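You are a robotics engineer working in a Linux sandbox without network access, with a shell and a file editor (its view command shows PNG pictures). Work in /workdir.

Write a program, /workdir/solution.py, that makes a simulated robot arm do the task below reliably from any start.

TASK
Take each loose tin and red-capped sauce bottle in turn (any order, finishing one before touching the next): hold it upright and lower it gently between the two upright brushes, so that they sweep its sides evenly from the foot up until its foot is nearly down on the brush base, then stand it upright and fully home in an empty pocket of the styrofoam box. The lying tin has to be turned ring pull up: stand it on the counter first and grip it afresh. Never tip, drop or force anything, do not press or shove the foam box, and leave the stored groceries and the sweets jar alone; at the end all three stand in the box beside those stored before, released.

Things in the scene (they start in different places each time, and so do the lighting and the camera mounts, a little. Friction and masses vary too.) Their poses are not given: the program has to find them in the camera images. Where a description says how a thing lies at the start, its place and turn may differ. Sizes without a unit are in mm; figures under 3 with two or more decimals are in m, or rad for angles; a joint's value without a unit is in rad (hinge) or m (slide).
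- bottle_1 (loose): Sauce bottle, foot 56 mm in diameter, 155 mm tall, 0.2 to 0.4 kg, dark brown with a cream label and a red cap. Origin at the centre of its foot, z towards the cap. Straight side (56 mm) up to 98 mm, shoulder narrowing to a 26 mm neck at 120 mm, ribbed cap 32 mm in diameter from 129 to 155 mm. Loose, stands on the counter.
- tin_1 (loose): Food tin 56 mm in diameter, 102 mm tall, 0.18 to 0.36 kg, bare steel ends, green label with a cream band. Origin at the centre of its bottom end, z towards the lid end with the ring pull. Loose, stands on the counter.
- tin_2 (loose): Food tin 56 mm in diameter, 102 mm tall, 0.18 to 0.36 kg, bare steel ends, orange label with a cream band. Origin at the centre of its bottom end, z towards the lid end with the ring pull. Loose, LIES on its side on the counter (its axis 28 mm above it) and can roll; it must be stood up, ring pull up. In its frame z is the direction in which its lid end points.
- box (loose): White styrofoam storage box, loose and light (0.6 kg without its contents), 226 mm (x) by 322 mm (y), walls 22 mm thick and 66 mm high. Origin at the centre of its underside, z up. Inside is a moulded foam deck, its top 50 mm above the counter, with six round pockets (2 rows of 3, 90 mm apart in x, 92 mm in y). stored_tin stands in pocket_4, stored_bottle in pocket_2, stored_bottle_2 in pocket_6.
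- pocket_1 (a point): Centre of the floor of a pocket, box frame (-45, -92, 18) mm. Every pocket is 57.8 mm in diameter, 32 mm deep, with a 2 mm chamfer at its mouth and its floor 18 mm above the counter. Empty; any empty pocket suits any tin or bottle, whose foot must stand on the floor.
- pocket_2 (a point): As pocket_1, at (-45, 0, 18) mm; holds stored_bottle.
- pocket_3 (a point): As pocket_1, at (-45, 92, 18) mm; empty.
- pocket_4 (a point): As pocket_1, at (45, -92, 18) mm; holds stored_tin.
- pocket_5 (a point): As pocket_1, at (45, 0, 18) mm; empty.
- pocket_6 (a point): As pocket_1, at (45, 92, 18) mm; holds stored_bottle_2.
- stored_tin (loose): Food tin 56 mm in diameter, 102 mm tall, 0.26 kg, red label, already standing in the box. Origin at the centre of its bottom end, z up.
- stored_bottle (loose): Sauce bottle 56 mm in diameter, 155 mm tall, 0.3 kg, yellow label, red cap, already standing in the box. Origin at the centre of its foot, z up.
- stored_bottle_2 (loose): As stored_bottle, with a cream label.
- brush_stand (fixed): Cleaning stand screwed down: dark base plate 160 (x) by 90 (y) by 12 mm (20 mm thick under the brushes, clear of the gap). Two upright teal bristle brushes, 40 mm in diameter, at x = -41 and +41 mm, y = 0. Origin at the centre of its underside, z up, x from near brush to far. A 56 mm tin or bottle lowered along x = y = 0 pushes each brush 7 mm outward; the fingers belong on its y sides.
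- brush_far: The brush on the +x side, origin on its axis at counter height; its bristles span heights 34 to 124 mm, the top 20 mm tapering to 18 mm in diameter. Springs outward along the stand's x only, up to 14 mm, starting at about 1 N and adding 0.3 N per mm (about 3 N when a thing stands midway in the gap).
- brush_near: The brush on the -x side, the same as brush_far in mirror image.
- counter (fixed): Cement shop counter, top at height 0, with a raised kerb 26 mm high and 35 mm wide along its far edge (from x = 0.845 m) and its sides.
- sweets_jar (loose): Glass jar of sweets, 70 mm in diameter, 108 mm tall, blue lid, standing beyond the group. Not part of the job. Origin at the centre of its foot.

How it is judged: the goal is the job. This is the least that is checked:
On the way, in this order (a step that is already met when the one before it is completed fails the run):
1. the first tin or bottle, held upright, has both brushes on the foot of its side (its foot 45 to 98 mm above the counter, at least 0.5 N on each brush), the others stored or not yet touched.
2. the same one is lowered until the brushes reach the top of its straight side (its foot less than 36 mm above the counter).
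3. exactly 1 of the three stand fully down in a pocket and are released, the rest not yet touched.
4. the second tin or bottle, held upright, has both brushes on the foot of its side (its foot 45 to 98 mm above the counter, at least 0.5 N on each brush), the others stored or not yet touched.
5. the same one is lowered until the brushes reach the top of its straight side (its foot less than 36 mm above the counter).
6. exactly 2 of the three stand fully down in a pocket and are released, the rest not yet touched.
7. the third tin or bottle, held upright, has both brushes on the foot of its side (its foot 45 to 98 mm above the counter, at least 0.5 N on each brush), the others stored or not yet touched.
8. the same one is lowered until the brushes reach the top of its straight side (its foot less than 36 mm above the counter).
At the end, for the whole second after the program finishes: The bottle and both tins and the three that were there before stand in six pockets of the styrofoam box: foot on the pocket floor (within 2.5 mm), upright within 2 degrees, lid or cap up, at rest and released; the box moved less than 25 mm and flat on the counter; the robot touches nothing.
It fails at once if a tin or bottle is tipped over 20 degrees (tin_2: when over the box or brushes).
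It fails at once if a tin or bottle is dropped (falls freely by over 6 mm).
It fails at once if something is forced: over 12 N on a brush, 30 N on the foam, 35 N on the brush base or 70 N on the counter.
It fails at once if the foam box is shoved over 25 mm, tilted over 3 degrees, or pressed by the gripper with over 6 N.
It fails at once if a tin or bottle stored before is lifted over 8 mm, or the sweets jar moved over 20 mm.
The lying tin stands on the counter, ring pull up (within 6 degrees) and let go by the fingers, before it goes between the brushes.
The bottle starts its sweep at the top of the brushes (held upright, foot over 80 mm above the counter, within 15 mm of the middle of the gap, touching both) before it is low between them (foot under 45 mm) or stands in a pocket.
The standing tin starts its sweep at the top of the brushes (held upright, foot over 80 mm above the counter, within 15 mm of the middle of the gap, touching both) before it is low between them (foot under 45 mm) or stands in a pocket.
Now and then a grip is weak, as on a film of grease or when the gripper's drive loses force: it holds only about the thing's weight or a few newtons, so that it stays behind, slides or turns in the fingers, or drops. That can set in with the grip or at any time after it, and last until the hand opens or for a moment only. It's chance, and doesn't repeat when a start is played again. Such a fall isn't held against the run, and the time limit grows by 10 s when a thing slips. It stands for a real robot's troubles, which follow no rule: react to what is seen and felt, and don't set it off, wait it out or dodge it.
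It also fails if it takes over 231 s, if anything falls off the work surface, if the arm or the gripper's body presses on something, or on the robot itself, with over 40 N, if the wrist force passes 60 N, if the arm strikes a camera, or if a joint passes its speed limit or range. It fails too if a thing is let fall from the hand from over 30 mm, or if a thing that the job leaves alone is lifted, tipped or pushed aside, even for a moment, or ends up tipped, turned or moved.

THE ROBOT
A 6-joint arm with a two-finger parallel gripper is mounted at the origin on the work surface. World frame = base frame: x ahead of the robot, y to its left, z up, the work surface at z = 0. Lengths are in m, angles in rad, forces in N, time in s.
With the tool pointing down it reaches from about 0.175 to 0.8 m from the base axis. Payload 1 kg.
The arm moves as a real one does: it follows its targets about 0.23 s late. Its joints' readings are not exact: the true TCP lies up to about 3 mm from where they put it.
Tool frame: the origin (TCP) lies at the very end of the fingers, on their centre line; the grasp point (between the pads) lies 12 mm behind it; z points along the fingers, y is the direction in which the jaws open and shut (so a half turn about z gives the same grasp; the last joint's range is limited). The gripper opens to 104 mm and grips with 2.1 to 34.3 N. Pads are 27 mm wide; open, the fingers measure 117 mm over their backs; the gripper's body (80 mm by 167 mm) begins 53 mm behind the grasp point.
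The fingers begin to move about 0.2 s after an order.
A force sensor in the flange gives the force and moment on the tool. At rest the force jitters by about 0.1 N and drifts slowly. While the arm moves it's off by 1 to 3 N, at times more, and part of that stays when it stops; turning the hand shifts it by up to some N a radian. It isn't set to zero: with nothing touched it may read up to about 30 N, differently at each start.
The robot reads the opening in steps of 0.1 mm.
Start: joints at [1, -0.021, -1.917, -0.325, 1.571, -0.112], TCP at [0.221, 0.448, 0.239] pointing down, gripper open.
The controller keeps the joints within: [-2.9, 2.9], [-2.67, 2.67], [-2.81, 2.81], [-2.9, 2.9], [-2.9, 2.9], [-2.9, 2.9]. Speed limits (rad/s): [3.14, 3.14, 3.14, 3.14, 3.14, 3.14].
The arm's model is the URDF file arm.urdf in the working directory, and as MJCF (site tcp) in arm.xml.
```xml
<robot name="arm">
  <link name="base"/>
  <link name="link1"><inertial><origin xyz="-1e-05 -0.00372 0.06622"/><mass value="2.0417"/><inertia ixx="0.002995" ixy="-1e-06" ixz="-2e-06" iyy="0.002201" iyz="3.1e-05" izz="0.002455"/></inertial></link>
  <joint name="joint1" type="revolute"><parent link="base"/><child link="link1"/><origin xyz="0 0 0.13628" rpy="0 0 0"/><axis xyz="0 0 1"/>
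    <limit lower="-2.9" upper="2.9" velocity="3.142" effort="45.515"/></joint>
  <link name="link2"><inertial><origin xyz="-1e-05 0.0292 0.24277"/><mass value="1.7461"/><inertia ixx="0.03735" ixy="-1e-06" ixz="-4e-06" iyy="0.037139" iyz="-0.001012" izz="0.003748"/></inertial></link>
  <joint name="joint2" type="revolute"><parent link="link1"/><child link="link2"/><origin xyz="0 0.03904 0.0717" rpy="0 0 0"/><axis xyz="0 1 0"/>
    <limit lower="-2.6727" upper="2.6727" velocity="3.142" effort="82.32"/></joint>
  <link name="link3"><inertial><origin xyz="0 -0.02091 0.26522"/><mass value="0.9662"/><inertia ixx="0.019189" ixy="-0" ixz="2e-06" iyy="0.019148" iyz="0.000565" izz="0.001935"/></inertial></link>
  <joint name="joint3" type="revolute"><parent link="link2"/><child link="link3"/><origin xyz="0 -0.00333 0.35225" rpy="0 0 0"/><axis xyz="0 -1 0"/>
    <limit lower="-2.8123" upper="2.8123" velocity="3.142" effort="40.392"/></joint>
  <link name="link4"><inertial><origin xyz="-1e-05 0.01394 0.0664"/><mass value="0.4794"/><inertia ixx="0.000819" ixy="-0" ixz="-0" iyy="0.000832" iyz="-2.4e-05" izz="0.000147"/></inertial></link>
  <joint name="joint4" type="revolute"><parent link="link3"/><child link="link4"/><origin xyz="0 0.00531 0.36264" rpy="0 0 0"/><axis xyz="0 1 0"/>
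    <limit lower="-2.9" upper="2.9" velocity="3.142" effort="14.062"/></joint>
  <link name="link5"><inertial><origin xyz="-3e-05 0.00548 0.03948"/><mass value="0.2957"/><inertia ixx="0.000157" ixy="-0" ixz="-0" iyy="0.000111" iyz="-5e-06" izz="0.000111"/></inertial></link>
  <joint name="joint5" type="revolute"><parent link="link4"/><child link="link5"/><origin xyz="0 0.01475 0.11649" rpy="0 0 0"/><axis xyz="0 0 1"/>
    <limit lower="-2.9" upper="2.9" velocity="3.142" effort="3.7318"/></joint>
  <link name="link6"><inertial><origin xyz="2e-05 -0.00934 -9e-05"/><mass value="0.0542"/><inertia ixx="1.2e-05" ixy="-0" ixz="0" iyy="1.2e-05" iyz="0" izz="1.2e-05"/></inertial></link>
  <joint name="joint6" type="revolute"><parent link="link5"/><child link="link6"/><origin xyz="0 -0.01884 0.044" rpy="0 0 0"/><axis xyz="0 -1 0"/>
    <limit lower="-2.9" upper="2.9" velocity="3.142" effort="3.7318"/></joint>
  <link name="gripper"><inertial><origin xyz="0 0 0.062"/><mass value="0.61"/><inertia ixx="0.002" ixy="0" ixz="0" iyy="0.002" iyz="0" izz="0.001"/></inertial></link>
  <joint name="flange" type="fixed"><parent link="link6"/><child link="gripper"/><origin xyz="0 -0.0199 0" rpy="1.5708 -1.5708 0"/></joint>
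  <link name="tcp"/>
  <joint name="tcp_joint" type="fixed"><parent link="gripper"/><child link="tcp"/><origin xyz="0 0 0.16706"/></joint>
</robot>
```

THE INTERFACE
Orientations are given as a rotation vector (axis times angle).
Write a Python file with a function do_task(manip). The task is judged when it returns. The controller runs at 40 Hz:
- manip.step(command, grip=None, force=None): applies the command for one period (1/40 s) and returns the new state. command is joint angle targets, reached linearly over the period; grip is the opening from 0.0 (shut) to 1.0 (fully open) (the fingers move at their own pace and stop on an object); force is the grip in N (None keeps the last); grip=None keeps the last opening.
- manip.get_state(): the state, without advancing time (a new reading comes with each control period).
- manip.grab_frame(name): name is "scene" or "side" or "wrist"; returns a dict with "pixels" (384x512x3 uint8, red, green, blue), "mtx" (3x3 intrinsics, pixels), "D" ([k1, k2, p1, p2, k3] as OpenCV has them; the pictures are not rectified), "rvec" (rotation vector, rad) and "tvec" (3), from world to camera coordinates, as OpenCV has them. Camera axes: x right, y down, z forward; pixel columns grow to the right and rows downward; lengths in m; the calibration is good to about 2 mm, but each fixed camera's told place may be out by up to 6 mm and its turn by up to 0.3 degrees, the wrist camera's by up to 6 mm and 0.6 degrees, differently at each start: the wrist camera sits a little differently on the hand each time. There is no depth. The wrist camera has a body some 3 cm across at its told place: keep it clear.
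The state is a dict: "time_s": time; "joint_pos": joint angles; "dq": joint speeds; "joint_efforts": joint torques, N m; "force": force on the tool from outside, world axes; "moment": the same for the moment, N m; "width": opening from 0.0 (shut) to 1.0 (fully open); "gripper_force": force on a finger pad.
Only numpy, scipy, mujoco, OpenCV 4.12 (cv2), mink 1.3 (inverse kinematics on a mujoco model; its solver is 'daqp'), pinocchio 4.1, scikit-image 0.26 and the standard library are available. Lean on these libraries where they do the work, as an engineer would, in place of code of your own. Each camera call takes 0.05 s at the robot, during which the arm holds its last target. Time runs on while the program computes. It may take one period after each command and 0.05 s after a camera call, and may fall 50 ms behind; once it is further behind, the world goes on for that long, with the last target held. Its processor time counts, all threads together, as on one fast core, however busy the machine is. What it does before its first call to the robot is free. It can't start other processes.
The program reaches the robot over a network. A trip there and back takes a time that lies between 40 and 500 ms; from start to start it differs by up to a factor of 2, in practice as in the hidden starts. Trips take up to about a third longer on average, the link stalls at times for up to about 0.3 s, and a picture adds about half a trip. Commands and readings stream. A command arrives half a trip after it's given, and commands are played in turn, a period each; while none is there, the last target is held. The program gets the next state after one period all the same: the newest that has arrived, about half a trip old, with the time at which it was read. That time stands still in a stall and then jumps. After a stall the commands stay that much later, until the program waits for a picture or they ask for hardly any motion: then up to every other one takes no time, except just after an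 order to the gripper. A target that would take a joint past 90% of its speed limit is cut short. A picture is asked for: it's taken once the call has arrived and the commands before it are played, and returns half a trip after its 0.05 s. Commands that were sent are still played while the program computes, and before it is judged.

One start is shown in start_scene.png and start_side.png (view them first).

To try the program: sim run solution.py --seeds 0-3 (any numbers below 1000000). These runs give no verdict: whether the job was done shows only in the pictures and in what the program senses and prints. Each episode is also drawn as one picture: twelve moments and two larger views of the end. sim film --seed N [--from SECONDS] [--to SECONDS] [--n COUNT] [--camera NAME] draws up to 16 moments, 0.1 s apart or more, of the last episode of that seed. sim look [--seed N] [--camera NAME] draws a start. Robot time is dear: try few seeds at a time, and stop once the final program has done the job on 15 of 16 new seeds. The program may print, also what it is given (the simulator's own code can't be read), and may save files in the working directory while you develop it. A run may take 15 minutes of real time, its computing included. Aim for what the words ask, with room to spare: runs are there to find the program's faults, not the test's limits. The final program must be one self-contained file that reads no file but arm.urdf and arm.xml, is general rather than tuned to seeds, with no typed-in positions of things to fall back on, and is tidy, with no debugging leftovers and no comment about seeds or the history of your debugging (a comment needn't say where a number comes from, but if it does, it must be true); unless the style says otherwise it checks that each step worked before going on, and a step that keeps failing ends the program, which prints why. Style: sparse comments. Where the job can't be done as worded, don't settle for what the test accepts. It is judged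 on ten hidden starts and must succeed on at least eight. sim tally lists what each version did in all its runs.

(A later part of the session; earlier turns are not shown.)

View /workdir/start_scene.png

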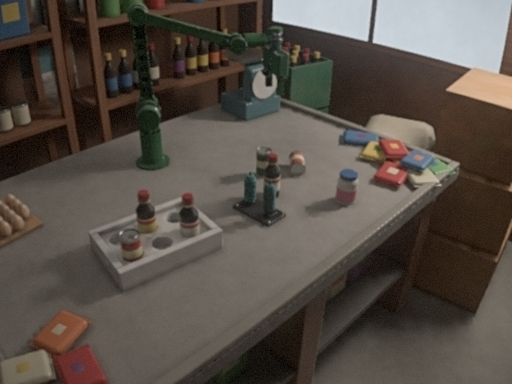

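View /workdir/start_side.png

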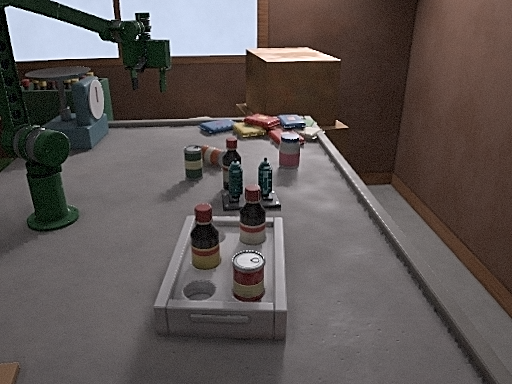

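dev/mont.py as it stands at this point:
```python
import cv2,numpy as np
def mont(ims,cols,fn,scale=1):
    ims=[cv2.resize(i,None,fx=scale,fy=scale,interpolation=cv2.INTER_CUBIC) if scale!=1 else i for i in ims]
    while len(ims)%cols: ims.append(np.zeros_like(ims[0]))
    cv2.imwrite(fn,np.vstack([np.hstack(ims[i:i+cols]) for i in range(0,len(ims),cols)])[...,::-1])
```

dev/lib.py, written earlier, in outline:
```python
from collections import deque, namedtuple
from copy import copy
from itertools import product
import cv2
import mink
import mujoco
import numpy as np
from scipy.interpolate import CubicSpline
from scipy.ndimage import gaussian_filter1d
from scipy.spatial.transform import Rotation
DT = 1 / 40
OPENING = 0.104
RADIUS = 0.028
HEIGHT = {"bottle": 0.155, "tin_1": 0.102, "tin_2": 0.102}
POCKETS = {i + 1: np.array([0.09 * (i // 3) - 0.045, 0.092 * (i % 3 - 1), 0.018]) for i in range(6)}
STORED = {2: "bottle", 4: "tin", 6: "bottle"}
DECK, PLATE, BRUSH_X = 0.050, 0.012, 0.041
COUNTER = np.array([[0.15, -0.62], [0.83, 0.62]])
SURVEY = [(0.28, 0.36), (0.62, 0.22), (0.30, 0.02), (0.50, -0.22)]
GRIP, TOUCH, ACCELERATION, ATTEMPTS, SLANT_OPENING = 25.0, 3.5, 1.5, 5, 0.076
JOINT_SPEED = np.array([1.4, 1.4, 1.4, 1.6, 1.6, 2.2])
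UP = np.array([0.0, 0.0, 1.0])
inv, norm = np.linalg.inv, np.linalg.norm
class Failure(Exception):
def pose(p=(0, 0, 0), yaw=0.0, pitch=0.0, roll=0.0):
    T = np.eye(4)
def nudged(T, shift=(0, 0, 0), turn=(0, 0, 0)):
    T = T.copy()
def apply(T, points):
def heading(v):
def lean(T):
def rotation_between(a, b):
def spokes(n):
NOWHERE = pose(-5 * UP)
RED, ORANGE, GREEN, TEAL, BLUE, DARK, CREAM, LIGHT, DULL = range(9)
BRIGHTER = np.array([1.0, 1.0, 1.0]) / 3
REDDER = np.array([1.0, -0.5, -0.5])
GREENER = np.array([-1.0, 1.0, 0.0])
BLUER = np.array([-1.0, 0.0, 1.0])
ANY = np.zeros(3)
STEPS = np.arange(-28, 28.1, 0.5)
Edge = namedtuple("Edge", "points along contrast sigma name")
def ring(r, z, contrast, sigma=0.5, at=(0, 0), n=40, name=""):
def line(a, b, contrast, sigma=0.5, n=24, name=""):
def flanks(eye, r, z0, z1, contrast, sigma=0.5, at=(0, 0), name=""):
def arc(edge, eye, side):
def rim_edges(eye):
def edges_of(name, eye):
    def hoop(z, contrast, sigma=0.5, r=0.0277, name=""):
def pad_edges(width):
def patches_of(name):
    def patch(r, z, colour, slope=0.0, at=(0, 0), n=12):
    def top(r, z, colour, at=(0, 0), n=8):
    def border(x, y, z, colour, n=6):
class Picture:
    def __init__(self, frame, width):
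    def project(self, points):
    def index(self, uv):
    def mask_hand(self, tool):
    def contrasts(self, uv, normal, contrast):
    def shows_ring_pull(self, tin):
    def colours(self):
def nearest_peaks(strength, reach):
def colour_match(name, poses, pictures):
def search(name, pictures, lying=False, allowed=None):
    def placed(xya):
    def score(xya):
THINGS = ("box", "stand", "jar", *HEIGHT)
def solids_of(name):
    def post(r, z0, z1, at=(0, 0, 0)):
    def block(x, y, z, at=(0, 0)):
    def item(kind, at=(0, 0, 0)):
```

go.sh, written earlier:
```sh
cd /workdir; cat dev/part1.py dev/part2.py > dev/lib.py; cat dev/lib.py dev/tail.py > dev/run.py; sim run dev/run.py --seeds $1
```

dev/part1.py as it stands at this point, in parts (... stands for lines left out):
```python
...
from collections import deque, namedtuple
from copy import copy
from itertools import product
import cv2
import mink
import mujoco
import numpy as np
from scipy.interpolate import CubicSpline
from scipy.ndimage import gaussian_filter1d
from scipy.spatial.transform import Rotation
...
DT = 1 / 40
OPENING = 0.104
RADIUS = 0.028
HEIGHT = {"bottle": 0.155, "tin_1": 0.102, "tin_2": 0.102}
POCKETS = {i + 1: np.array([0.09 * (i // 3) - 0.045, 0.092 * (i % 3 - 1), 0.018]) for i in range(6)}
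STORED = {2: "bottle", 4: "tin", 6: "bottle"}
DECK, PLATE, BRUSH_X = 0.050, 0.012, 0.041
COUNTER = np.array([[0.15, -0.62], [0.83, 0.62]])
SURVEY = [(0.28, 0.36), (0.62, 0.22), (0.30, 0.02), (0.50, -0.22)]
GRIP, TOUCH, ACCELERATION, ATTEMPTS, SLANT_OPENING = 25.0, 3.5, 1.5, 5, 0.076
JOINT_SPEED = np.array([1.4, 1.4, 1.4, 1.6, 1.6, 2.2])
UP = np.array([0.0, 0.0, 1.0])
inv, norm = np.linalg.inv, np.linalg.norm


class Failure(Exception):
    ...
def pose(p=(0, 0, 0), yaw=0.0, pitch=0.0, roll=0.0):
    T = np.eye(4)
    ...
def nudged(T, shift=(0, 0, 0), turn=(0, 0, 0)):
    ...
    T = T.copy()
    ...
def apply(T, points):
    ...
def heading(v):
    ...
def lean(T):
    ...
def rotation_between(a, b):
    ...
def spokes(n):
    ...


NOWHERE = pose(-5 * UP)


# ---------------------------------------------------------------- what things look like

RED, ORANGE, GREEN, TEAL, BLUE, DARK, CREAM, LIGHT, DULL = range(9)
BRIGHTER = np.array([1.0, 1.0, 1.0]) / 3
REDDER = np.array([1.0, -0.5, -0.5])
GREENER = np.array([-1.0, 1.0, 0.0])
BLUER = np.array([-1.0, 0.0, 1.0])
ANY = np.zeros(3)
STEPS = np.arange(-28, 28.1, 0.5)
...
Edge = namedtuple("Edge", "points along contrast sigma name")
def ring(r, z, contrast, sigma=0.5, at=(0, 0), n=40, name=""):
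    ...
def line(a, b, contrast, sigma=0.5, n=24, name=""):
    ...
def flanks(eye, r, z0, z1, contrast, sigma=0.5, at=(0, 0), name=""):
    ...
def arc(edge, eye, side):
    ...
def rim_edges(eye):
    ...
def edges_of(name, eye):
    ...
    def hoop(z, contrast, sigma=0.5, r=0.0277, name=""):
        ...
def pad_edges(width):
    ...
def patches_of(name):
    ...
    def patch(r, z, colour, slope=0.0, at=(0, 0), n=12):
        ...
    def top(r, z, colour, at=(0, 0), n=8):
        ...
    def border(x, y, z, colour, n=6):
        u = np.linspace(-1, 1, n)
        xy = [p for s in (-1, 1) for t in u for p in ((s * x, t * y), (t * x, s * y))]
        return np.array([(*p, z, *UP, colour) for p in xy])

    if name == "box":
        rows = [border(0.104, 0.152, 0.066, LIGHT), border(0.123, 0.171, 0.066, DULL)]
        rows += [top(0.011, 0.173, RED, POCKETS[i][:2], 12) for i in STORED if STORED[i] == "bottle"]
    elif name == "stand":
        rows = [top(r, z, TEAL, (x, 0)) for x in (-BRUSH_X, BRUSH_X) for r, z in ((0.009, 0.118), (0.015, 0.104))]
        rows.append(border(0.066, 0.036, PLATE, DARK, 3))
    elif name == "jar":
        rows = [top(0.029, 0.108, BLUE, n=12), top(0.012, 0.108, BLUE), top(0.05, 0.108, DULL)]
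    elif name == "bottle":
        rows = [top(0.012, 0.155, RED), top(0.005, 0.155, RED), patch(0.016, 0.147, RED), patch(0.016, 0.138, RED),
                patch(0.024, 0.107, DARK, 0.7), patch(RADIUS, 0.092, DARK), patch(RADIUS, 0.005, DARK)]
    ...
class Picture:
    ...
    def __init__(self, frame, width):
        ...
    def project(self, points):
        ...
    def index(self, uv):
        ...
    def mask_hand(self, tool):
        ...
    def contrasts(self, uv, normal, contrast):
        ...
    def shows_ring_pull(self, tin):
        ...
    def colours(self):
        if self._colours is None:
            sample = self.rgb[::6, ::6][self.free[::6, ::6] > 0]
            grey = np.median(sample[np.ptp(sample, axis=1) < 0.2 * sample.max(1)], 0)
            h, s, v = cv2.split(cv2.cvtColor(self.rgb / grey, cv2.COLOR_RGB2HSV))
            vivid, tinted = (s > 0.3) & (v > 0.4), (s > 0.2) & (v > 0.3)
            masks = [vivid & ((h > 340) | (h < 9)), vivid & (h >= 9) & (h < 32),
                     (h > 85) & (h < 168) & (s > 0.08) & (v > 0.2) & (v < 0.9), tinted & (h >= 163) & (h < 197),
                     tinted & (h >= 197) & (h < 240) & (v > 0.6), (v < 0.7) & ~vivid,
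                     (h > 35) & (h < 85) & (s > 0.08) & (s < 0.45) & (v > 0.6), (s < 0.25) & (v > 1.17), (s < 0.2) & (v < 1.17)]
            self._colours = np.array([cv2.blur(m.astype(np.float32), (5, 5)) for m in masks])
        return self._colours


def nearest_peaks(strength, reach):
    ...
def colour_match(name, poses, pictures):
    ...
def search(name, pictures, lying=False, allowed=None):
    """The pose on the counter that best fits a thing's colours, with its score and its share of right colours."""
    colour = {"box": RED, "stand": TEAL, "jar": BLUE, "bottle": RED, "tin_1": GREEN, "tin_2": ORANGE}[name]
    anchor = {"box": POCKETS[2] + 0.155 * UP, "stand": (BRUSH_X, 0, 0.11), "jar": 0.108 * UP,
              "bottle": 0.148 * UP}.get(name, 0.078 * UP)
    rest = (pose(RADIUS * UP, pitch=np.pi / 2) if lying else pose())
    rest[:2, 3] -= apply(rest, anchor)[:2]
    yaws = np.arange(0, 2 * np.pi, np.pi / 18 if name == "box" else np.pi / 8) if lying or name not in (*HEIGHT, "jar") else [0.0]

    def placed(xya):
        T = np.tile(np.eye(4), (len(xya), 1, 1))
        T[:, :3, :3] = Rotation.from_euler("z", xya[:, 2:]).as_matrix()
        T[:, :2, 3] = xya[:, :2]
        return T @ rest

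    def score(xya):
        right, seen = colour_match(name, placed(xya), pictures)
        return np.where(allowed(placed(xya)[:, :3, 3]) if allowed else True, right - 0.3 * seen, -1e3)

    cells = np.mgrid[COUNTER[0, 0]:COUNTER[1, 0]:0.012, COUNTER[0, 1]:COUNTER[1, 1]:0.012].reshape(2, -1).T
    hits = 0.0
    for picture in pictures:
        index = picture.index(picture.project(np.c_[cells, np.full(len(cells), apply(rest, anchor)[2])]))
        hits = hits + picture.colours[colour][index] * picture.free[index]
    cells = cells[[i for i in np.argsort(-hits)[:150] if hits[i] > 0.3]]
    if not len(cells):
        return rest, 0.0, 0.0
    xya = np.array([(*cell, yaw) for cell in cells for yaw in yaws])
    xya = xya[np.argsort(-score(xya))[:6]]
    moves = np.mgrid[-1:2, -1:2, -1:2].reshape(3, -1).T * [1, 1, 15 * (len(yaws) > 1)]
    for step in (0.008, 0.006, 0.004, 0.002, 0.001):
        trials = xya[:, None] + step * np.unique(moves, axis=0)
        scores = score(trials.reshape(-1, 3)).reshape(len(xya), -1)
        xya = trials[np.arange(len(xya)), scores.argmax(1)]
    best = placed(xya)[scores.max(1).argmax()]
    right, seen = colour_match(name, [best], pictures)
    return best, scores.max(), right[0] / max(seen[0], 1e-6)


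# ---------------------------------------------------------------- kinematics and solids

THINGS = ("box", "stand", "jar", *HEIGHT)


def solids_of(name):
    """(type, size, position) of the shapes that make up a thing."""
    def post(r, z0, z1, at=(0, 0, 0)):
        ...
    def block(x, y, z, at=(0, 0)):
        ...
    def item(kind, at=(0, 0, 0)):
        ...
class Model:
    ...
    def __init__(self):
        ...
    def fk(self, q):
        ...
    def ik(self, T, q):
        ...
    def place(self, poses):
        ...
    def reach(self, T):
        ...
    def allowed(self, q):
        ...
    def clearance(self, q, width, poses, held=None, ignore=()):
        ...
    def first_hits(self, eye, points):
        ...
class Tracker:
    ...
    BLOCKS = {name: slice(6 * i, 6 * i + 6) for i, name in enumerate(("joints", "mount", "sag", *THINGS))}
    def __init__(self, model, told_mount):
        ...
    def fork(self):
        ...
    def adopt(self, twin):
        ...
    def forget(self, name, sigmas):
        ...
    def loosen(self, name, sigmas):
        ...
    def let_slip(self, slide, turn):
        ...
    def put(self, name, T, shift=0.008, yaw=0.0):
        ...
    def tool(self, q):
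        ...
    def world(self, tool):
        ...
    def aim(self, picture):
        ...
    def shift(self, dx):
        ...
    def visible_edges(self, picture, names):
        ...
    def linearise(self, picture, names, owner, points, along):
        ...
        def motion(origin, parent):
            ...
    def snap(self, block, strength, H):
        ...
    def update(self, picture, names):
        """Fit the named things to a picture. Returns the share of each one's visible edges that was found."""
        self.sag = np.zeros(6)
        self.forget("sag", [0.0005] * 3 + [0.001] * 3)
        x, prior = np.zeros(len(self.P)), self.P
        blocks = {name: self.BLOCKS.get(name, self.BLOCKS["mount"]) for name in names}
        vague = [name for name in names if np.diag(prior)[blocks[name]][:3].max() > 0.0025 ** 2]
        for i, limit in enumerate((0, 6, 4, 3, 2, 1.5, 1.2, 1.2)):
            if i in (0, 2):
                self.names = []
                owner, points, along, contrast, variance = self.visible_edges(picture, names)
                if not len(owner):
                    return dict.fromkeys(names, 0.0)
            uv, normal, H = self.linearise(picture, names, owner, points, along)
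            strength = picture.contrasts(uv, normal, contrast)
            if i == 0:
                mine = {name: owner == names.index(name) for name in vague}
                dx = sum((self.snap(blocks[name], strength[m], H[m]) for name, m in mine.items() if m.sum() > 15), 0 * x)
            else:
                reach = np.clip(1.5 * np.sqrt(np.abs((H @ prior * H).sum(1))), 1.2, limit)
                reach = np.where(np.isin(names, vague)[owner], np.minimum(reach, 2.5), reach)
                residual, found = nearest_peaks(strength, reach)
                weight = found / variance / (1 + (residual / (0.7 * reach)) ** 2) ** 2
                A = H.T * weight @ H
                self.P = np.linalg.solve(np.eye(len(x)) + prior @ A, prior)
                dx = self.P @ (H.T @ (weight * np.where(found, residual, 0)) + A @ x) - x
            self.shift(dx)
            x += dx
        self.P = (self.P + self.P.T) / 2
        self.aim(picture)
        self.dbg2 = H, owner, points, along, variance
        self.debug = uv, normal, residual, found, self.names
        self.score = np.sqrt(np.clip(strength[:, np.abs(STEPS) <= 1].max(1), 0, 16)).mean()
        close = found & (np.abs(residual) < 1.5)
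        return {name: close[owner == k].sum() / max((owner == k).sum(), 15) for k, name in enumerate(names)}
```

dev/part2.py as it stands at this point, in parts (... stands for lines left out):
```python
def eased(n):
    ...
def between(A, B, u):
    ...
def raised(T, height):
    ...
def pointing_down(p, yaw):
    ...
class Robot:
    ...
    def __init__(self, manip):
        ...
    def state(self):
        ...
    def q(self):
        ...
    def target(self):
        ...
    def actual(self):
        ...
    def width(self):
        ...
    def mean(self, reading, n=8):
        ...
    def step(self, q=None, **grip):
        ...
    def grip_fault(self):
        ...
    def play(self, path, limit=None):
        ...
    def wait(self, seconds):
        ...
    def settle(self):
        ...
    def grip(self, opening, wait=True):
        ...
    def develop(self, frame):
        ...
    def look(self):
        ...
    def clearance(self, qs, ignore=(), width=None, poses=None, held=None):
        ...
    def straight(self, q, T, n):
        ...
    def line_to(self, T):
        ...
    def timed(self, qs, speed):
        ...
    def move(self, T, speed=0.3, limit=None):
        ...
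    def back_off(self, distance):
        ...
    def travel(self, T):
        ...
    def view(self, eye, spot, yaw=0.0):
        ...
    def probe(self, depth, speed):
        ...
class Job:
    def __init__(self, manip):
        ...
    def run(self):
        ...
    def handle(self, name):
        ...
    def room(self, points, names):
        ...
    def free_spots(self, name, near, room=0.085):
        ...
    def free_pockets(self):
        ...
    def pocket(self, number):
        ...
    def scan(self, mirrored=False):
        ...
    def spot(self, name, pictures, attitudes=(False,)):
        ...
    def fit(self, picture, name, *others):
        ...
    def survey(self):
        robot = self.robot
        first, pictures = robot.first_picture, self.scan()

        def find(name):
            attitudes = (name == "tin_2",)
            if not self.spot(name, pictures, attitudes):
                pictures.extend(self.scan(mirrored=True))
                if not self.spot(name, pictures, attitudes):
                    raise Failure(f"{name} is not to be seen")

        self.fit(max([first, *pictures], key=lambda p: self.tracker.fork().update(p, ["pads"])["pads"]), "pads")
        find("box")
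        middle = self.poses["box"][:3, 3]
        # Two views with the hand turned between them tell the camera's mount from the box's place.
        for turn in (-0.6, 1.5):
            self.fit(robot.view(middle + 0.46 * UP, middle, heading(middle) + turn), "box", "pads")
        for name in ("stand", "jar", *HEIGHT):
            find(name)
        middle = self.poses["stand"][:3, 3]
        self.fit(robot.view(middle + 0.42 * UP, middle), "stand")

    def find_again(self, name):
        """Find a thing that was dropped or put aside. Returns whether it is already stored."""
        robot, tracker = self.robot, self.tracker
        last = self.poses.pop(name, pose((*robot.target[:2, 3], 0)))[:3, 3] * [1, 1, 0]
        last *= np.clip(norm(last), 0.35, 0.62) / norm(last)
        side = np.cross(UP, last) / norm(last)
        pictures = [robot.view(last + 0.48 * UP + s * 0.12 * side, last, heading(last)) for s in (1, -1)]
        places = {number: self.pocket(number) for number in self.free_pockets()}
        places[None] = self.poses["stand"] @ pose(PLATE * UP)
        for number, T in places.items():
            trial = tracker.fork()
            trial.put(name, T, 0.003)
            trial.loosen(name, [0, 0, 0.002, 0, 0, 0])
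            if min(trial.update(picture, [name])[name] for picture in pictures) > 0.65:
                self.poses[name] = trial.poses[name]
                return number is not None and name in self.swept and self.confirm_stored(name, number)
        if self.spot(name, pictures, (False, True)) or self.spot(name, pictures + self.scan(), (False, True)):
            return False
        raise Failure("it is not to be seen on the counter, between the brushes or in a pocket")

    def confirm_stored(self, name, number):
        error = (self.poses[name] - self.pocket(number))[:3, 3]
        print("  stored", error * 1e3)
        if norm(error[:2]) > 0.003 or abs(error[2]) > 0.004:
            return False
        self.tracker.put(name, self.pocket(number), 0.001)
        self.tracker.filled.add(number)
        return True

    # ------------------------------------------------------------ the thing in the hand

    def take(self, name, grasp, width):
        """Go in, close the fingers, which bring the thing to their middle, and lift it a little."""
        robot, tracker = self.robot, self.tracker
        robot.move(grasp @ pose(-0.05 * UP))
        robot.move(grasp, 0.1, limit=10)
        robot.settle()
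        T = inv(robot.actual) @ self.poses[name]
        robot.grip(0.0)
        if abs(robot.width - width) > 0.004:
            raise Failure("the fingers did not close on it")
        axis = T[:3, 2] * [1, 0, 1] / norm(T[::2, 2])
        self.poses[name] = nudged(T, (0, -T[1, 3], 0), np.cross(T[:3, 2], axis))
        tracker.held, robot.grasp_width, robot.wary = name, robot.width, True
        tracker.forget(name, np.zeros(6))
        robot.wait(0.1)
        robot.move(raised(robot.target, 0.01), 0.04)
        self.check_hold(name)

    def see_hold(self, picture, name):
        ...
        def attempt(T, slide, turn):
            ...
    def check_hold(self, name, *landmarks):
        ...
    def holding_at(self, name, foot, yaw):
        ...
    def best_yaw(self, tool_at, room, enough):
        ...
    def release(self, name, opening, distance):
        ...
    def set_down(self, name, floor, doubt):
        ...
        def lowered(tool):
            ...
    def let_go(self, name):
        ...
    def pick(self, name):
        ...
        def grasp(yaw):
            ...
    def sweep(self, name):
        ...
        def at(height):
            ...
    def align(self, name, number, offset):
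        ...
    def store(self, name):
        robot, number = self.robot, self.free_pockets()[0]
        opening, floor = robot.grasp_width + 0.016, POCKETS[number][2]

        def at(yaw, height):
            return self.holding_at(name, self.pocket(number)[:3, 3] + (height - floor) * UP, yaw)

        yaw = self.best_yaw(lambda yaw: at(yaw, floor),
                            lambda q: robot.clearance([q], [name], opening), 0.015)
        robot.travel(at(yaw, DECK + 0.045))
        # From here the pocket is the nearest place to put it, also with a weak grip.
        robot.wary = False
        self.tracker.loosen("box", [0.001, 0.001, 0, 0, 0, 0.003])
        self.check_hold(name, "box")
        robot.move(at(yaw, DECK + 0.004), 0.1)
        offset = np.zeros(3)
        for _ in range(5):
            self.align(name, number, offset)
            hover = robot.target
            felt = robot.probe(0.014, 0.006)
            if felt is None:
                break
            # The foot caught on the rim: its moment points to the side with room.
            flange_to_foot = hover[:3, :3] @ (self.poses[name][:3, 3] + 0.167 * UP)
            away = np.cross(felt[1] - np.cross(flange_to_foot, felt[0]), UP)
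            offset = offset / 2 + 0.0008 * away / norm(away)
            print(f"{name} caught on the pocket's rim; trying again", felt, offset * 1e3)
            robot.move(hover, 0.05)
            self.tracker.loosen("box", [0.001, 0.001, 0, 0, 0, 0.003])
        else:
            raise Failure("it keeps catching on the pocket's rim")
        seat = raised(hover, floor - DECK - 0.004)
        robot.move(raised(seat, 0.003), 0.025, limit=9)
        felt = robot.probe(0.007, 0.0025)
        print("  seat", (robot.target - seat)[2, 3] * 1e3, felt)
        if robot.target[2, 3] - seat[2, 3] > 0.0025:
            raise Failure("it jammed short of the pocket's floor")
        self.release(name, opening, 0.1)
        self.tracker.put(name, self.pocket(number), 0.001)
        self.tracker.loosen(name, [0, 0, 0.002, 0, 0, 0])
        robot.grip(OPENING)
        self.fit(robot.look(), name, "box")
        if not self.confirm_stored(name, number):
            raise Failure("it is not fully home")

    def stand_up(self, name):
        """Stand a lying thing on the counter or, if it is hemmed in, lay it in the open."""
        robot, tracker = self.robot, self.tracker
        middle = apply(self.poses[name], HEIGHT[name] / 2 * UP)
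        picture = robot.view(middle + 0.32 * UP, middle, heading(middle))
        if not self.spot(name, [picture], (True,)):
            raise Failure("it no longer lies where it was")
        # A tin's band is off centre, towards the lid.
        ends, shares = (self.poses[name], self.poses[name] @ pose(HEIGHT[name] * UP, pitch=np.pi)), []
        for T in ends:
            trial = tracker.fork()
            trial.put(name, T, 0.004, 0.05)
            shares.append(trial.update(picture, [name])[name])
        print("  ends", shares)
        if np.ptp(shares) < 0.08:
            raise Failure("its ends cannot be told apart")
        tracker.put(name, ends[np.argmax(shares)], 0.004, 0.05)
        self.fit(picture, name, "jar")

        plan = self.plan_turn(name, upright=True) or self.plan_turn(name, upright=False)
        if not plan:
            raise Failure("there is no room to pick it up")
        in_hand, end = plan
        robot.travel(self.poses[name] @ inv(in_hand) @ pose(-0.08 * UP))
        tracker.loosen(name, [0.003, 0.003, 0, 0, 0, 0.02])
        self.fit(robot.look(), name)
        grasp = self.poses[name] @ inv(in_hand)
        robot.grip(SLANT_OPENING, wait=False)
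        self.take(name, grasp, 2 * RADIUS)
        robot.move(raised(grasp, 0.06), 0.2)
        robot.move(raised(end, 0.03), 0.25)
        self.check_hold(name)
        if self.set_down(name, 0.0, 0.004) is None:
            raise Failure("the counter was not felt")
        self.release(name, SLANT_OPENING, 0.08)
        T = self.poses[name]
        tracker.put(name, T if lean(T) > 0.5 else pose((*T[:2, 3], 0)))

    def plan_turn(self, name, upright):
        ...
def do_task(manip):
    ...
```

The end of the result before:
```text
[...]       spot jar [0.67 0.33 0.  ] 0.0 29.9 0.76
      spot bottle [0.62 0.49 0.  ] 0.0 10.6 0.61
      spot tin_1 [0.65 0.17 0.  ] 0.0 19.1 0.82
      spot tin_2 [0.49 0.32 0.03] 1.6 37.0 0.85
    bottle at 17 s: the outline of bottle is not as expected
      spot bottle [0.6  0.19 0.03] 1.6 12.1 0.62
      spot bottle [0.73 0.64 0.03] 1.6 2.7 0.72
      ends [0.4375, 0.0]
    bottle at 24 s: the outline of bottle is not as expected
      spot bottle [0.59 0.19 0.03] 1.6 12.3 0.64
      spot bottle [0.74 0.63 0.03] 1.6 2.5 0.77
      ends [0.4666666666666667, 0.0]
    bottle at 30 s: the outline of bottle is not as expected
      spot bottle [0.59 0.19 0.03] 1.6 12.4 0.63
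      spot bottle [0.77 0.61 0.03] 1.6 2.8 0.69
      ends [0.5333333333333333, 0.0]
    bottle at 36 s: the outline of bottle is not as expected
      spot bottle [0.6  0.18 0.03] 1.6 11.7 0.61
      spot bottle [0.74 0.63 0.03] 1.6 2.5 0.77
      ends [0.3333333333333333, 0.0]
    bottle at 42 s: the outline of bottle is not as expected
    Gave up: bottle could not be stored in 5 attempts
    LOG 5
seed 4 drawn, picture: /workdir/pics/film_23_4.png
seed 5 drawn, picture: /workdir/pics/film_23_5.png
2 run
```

```bash
cd /workdir; python - <<'E'
import sys,pickle; sys.path.insert(0,'dev')
from mont import mont
L=pickle.load(open('data/r_5.pkl','rb'))
mont([c[1]['pixels'] for c in L['calls'] if c[0]=='frame'][:12],4,'pics/a.png')
E
```

View /workdir/pics/a.png

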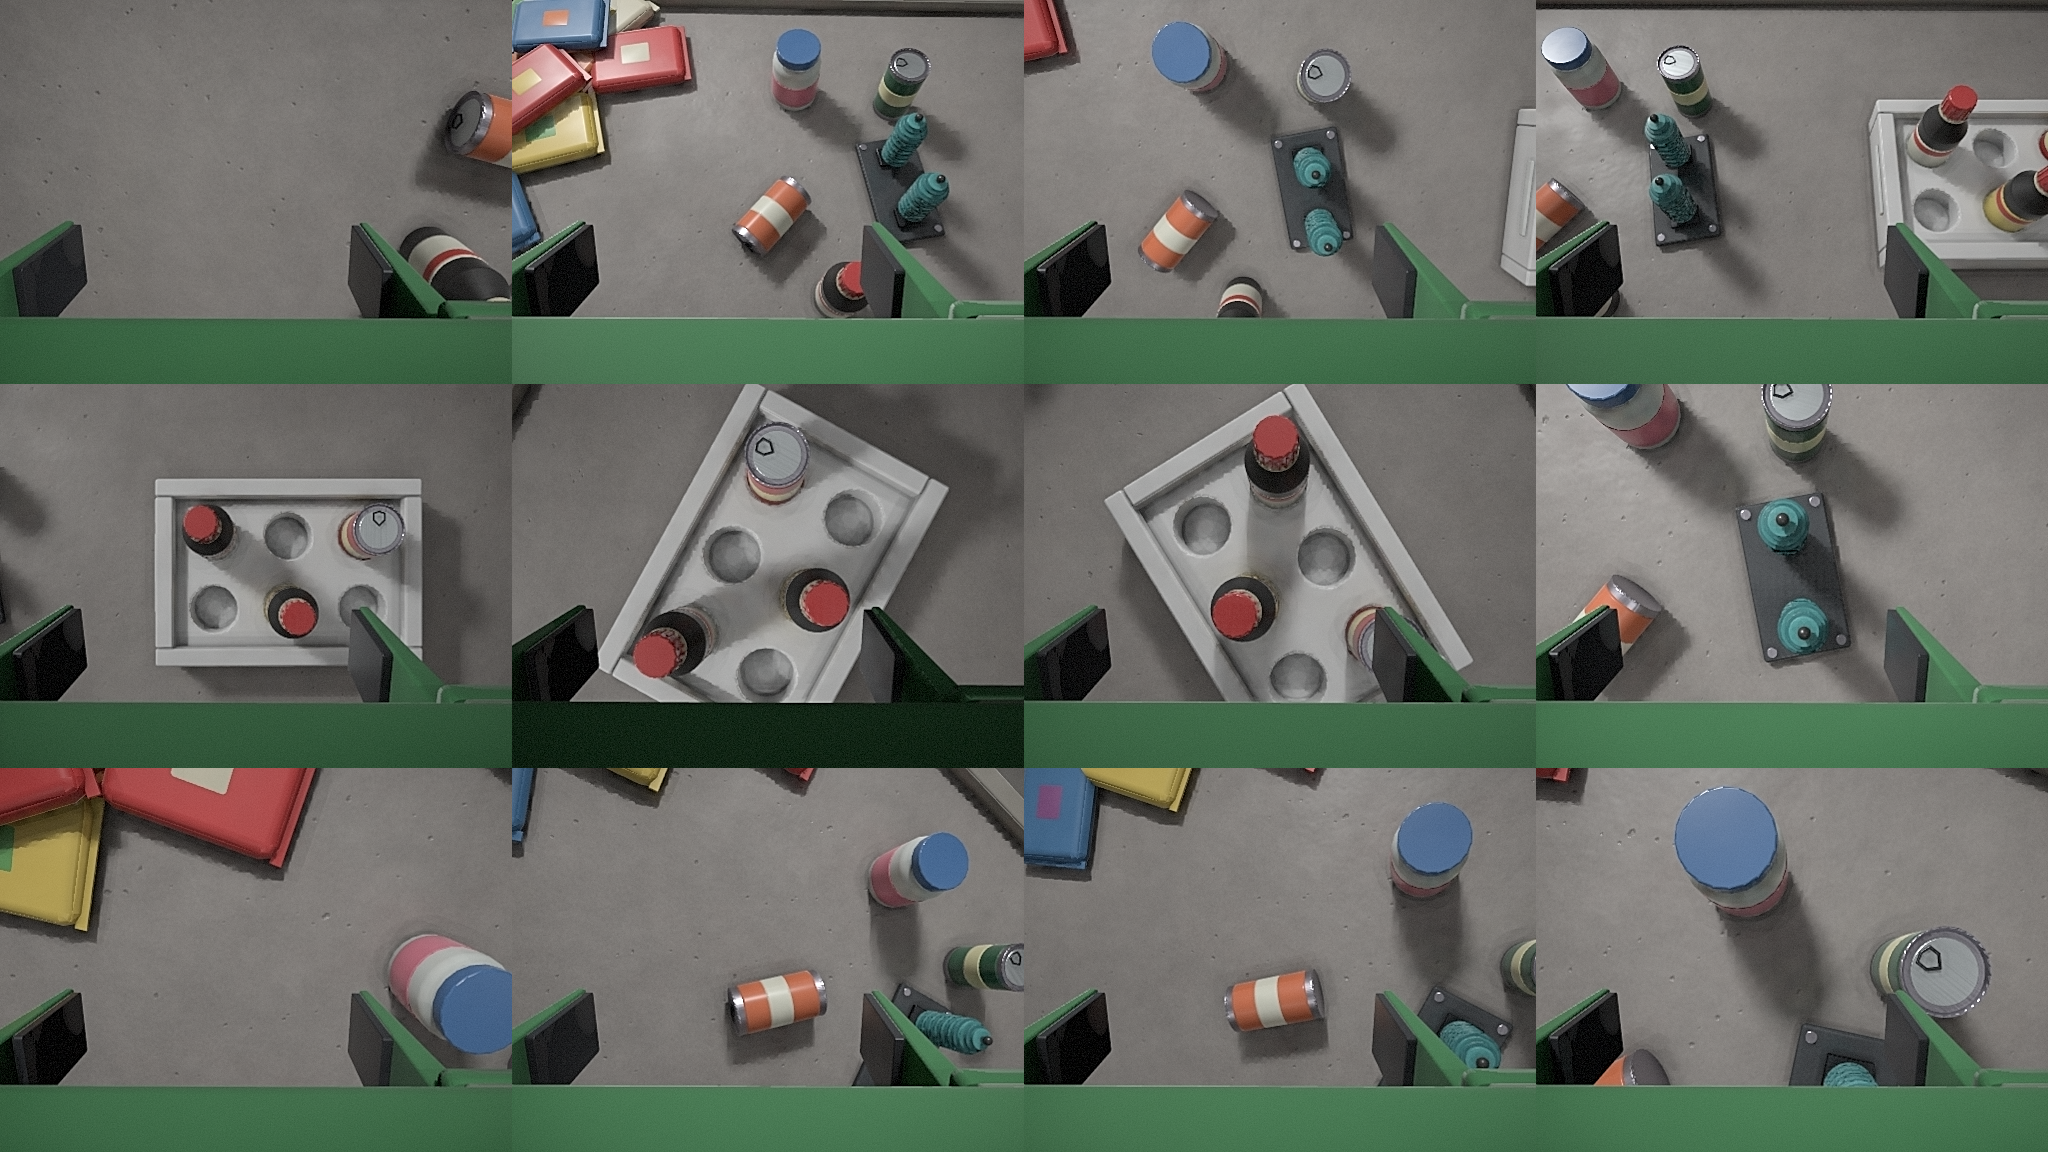

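```bash
cd /workdir; cat > dev/cover.py <<'E'
import sys,pickle; sys.path.insert(0,'dev')
from lib import *
L=pickle.load(open('data/r_5.pkl','rb')); f=L['fits'][0]; m=Model(); mount=f['poses']['mount']
V=[((.34,.46,.58),(.36,.38)),((.38,.32,.58),(.58,.36)),((.56,.24,.58),(.37,.22)),((.66,.10,.56),(.58,.16)),((.32,.02,.58),(.42,.06)),((.5,-.22,.58),(.5,-.22))]
g=np.mgrid[.26:.77:.04,-.1:.55:.04].transpose(1,2,0); A=0;B=0
for eye,spot in V:
    z=np.subtract((*spot,0),eye); z/=norm(z); x=np.cross(z,(1,0,0)); x/=norm(x); C=pose(eye); C[:3,:3]=np.c_[x,np.cross(z,x),z]
    p=Picture(f['frame'],.104); p.camera=C; p.mask_hand(C@inv(mount)); print(m.reach(C@inv(mount)).round(2))
    ok=lambda h:p.free[p.index(p.project(np.dstack([g,np.full(g.shape[:2],h)])))]>0
    A=A+(ok(.15)&ok(.05))*1; B=B+(ok(.1)&ok(.02)&(norm(g-eye[:2],axis=2)>.14))*1
for a,b in zip(A[::-1,::-1],B[::-1,::-1]): print(*a,'   ',*b)
E
python dev/cover.py
```

```text
[ 0.97  0.07 -1.37  0.07  1.25  0.94]
[ 0.72 -0.16 -1.84 -0.61  1.24  0.66]
[ 0.38  0.14 -1.17  0.33  1.56  0.38]
[ 0.09  0.23 -1.24 -0.02  1.66  0.11]
[-0.09 -0.83 -2.14 -0.15  1.67 -0.05]
[-0.57 -0.14 -1.64 -0.15  1.7  -0.55]
1 1 1 1 2 2 2 2 2 2 2 2 2 1 1 1 0     1 1 1 2 2 2 2 2 2 1 1 1 1 1 1 1 1
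1 1 1 1 2 2 2 2 2 2 2 2 2 2 2 2 1     1 1 1 2 2 2 2 2 1 1 1 1 2 1 1 2 2
1 1 1 1 2 2 2 2 2 2 2 2 2 2 2 2 1     1 1 1 2 3 3 3 3 2 2 2 2 2 1 1 2 2
1 1 1 2 2 3 3 3 3 3 3 3 2 3 3 2 1     1 1 3 3 4 3 3 3 2 2 2 3 4 3 3 3 3
1 1 2 3 3 3 4 4 4 5 5 5 3 3 4 3 3     2 2 4 4 5 4 4 4 4 3 3 4 5 3 4 4 3
2 2 3 3 3 4 5 5 5 5 5 4 3 3 3 3 3     2 3 3 3 4 4 4 4 3 4 3 4 5 3 3 4 2
1 2 3 3 3 4 5 5 4 4 5 4 3 3 3 2 2     2 3 3 3 3 3 3 3 3 3 3 5 6 3 3 3 1
1 2 3 3 3 4 4 3 3 3 3 2 2 2 2 2 2     2 2 2 1 2 4 3 3 3 3 4 4 3 1 2 3 1
1 3 3 3 3 3 4 3 3 3 3 2 2 2 2 3 2     1 2 2 1 1 3 3 3 3 3 3 2 1 1 1 2 2
1 1 1 1 2 2 2 3 3 3 3 1 2 2 2 2 1     0 1 0 1 1 1 2 2 3 3 2 2 1 1 2 2 2
1 1 1 1 2 2 2 2 3 3 3 1 1 1 2 1 0     0 0 0 1 1 1 2 2 3 3 2 1 0 0 1 1 1
1 1 1 2 2 2 1 1 2 2 3 1 1 1 1 0 0     0 0 0 1 1 1 2 1 2 2 2 1 0 0 0 1 1
1 1 1 1 1 1 0 0 0 0 0 0 0 0 0 0 0     0 0 0 1 1 2 2 1 1 1 1 0 0 0 0 0 0
```

```bash
cd /workdir; python - <<'E'
s=open('dev/part1.py').read()
def rep(a,b):
    global s
    assert a in s,a; s=s.replace(a,b)
rep("SURVEY = [(0.28, 0.36), (0.62, 0.22), (0.30, 0.02), (0.50, -0.22)]","""# Where the camera hangs and where it looks, to cover the counter within reach.
SURVEY = [((0.34, 0.46), (0.36, 0.38)), ((0.38, 0.32), (0.58, 0.36)), ((0.56, 0.24), (0.37, 0.22)),
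          ((0.64, 0.10), (0.58, 0.16)), ((0.32, 0.02), (0.42, 0.06)), ((0.50, -0.22), (0.50, -0.22))]""")
rep("CREAM, LIGHT, DULL = range(9)","CREAM, LIGHT, DULL, UNRED = range(10)")
rep("masks = [vivid & ((h > 340) | (h < 9)),","red = vivid & ((h > 345) | (h < 9))\n            masks = [red,")
rep("(s < 0.2) & (v < 1.17)]","(s < 0.2) & (v < 1.17), ~red]")
rep("patch(RADIUS, 0.092, DARK), patch(RADIUS, 0.005, DARK)]","patch(RADIUS, 0.092, DARK), patch(RADIUS, 0.012, DARK),\n                patch(RADIUS, 0.045, UNRED)]")
rep('''    """The pose on the counter that best fits a thing's colours, with its score and its share of right colours."""''','''    """The few places on the counter that best fit a thing's colours, as (score, pose)."""''')
a=s.index("    cells = cells[[i for i"); b=s.index("# ---------------------------------------------------------------- kinematics")
s=s[:a]+'''    xya = np.array([(*cells[i], yaw) for i in np.argsort(-hits)[:500] if hits[i] > 0.3 for yaw in yaws]).reshape(-1, 3)
    scores, found = score(xya) if len(xya) else np.zeros(0), []
    moves = np.unique(np.mgrid[-1:2, -1:2, -1:2].reshape(3, -1).T * [1, 1, 15 * (len(yaws) > 1)], axis=0)
    while len(found) < 4 and (scores > 0).any():
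        best = xya[scores.argmax()]
        scores[norm(xya[:, :2] - best[:2], axis=1) < 0.04] = 0
        for step in (0.008, 0.008, 0.006, 0.004, 0.002, 0.001):
            trials = score(best + step * moves)
            best = best + step * moves[trials.argmax()]
        found.append((trials.max(), placed(best[None])[0]))
    return found


'''+s[b:]
rep("max((owner == k).sum(), 15)","max((owner == k).sum(), 30)")
open('dev/part1.py','w').write(s)
s=open('dev/part2.py').read()
a=s.index("    def scan("); b=s.index("    def fit(")
s=s[:a]+'''    def scan(self, aside=(0, 0)):
        return [self.robot.view((*np.add(eye, aside), 0.57), (*spot, 0)) for eye, spot in SURVEY]

    def try_pose(self, name, T, pictures):
        """Fit a guessed pose to the two pictures that show it best. Returns the share of edges found, and the pose."""
        trial = self.tracker.fork()
        trial.put(name, T, 0.005, 0.05 if lean(T) > 0.5 or name in ("box", "stand") else 0)
        visible = [colour_match(name, [T], [picture])[1][0] for picture in pictures]
        best = [pictures[i] for i in np.argsort(visible)[::-1][:2] if visible[i] > 0.5 * max(visible)]
        shares = [trial.update(picture, [name])[name] for picture in best]
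        return np.mean(shares or 0), trial.poses[name]

    def spot(self, name, pictures, attitudes=(False,)):
        """Place a thing, standing (False) or lying (True), by its colours and edges. Returns whether it was seen."""
        for picture in pictures:
            self.tracker.aim(picture)
        others = ["box", "stand"] if name in HEIGHT else ["box"] * (name != "box")
        found = [f for lying in attitudes for f in search(name, pictures, lying, lambda p: self.room(p, others) > 0)]
        for score, T in sorted(found, key=lambda f: -f[0]):
            # Colours do not tell a lying tin's ends apart, but edges do: its band is off centre, towards the lid.
            ends = [T, T @ pose(HEIGHT[name] * UP, pitch=np.pi)] if lean(T) > 0.5 and name != "bottle" else [T]
            *other, (share, T) = sorted((self.try_pose(name, end, pictures) for end in ends), key=lambda f: f[0])
            print("  spot", name, T[:3, 3], "%.1f %.1f %.2f" % (lean(T), score, share), [round(o[0], 2) for o in other])
            if score > 1 and share > (0.4 if name == "jar" else 0.62) and all(share > o + 0.05 for o, _ in other):
                self.tracker.put(name, T, 0.004, 0.04 if lean(T) > 0.5 or name in ("box", "stand") else 0)
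                return True
        return False

'''+s[b:]
rep("self.scan(mirrored=True)","self.scan(aside=(0.04, -0.1))")
rep("first, pictures = robot.first_picture, self.scan()","pictures = [robot.first_picture, *self.scan()]")
rep("max([first, *pictures], key","max(pictures, key")
a=s.index("        # A tin's band is off centre"); b=s.index('        self.fit(picture, name, "jar")')
s=s[:a]+s[b:]
rep('''            trial = tracker.fork()
            trial.put(name, T, 0.003)
            trial.loosen(name, [0, 0, 0.002, 0, 0, 0])
            if min(trial.update(picture, [name])[name] for picture in pictures) > 0.65:
                self.poses[name] = trial.poses[name]
                return number is not None and name in self.swept and self.confirm_stored(name, number)
''','''            share, seen = self.try_pose(name, T, pictures)
            print("  place", number, share)
            if share > 0.7 and norm(seen[:3, 3] - T[:3, 3]) < (0.003 if number else 0.012):
                tracker.put(name, seen, 0.003)
                return bool(number) and name in self.swept and self.confirm_stored(name, number)
''')
rep('''    def confirm_stored(self, name, number):
        error = (self.poses[name] - self.pocket(number))[:3, 3]
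''','''    def confirm_stored(self, name, number):
        """Look from above whether a thing stands fully down in a pocket."""
        robot, home = self.robot, self.pocket(number)
        robot.travel(pointing_down(home[:3, 3] + (HEIGHT[name] + 0.08) * UP, heading(robot.target[:3, 0])))
        self.tracker.put(name, home, 0.001)
        self.tracker.loosen(name, [0, 0, 0.003, 0, 0, 0])
        self.fit(robot.look(), name, "box")
        error = (self.poses[name] - self.pocket(number))[:3, 3]
''')
rep('''        self.release(name, opening, 0.1)
        self.tracker.put(name, self.pocket(number), 0.001)
        self.tracker.loosen(name, [0, 0, 0.002, 0, 0, 0])
        robot.grip(OPENING)
        self.fit(robot.look(), name, "box")
''','''        self.release(name, opening, 0.1)
''')
rep("abs(error[2]) > 0.004:","abs(error[2]) > 0.003:")
rep("        robot, tracker = self.robot, self.tracker\n        last =","        robot, tracker = self.robot, self.tracker\n        last =")
open('dev/part2.py','w').write(s)
E
bash dev/go.sh 5-8
```

```text
seed 5: ran (28.28 s, 0.68 s of it while the program computed)
  peaks (forces smoothed over 0.04 s; joint_speed as a share of its limit): {'wrist_N': 1.89, 'joint_speed': 0.67}
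  printed:
      spot box [ 0.5  -0.26  0.  ] 0.0 63.6 0.97 []
      spot stand [0.5  0.18 0.  ] 0.0 103.6 1.00 []
      spot jar [0.67 0.32 0.  ] 0.0 29.7 0.30 []
      spot jar [0.71 0.63 0.  ] 0.0 8.2 0.20 []
      spot jar [0.73 0.63 0.  ] 0.0 7.2 0.40 []
      spot jar [0.67 0.32 0.  ] 0.0 54.5 0.35 []
      spot jar [0.72 0.61 0.  ] 0.0 15.0 0.17 []
      spot jar [0.73 0.62 0.  ] 0.0 13.7 0.20 []
    Gave up: jar is not to be seen
    LOG 7
seed 6: ran (28.46 s, 0.82 s of it while the program computed)
  peaks (forces smoothed over 0.04 s; joint_speed as a share of its limit): {'wrist_N': 1.46, 'joint_speed': 0.68}
  printed:
      spot box [ 0.51 -0.15  0.  ] 0.0 96.0 0.98 []
      spot stand [0.6  0.18 0.  ] 0.0 94.6 0.98 []
      spot jar [0.64 0.32 0.  ] 0.0 44.8 0.37 []
      spot jar [0.72 0.63 0.  ] 0.0 8.3 0.07 []
      spot jar [0.73 0.63 0.  ] 0.0 8.0 0.27 []
      spot jar [0.65 0.32 0.  ] 0.0 91.0 0.38 []
      spot jar [0.72 0.62 0.  ] 0.0 16.2 0.18 []
      spot jar [0.74 0.62 0.  ] 0.0 16.1 0.25 []
    Gave up: jar is not to be seen
    LOG 8
seed 7: ran (28.53 s, 0.92 s of it while the program computed)
  peaks (forces smoothed over 0.04 s; joint_speed as a share of its limit): {'wrist_N': 1.51, 'joint_speed': 0.68}
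  printed:
      spot box [ 0.5  -0.12  0.  ] 0.0 111.1 0.97 []
      spot stand [0.45 0.12 0.  ] 0.0 108.2 1.00 []
      spot jar [0.65 0.28 0.  ] 0.0 42.7 0.37 []
      spot jar [0.71 0.62 0.  ] 0.0 8.4 0.10 []
      spot jar [0.74 0.62 0.  ] 0.0 7.4 0.37 []
      spot jar [0.65 0.28 0.  ] 0.0 85.9 0.37 []
      spot jar [0.71 0.62 0.  ] 0.0 16.2 0.17 []
      spot jar [0.74 0.62 0.  ] 0.0 15.0 0.18 []
    Gave up: jar is not to be seen
    LOG 9
seed 8: ran (28.22 s, 0.72 s of it while the program computed)
  peaks (forces smoothed over 0.04 s; joint_speed as a share of its limit): {'wrist_N': 1.53, 'joint_speed': 0.68}
  printed:
      spot box [ 0.59 -0.09  0.  ] 0.0 114.2 0.98 []
      spot stand [0.55 0.18 0.  ] 0.0 111.1 1.00 []
      spot jar [0.7  0.34 0.  ] 0.0 30.8 0.37 []
      spot jar [0.71 0.62 0.  ] 0.0 8.6 0.20 []
      spot jar [0.74 0.62 0.  ] 0.0 7.3 0.33 []
      spot jar [0.7  0.34 0.  ] 0.0 61.3 0.37 []
      spot jar [0.71 0.62 0.  ] 0.0 16.2 0.18 []
      spot jar [0.74 0.62 0.  ] 0.0 14.8 0.20 []
    Gave up: jar is not to be seen
    LOG 10
seed 5 drawn, picture: /workdir/pics/film_27_5.png
seed 6 drawn, picture: /workdir/pics/film_27_6.png
seed 7 drawn, picture: /workdir/pics/film_27_7.png
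seed 8 drawn, picture: /workdir/pics/film_27_8.png
4 run
```

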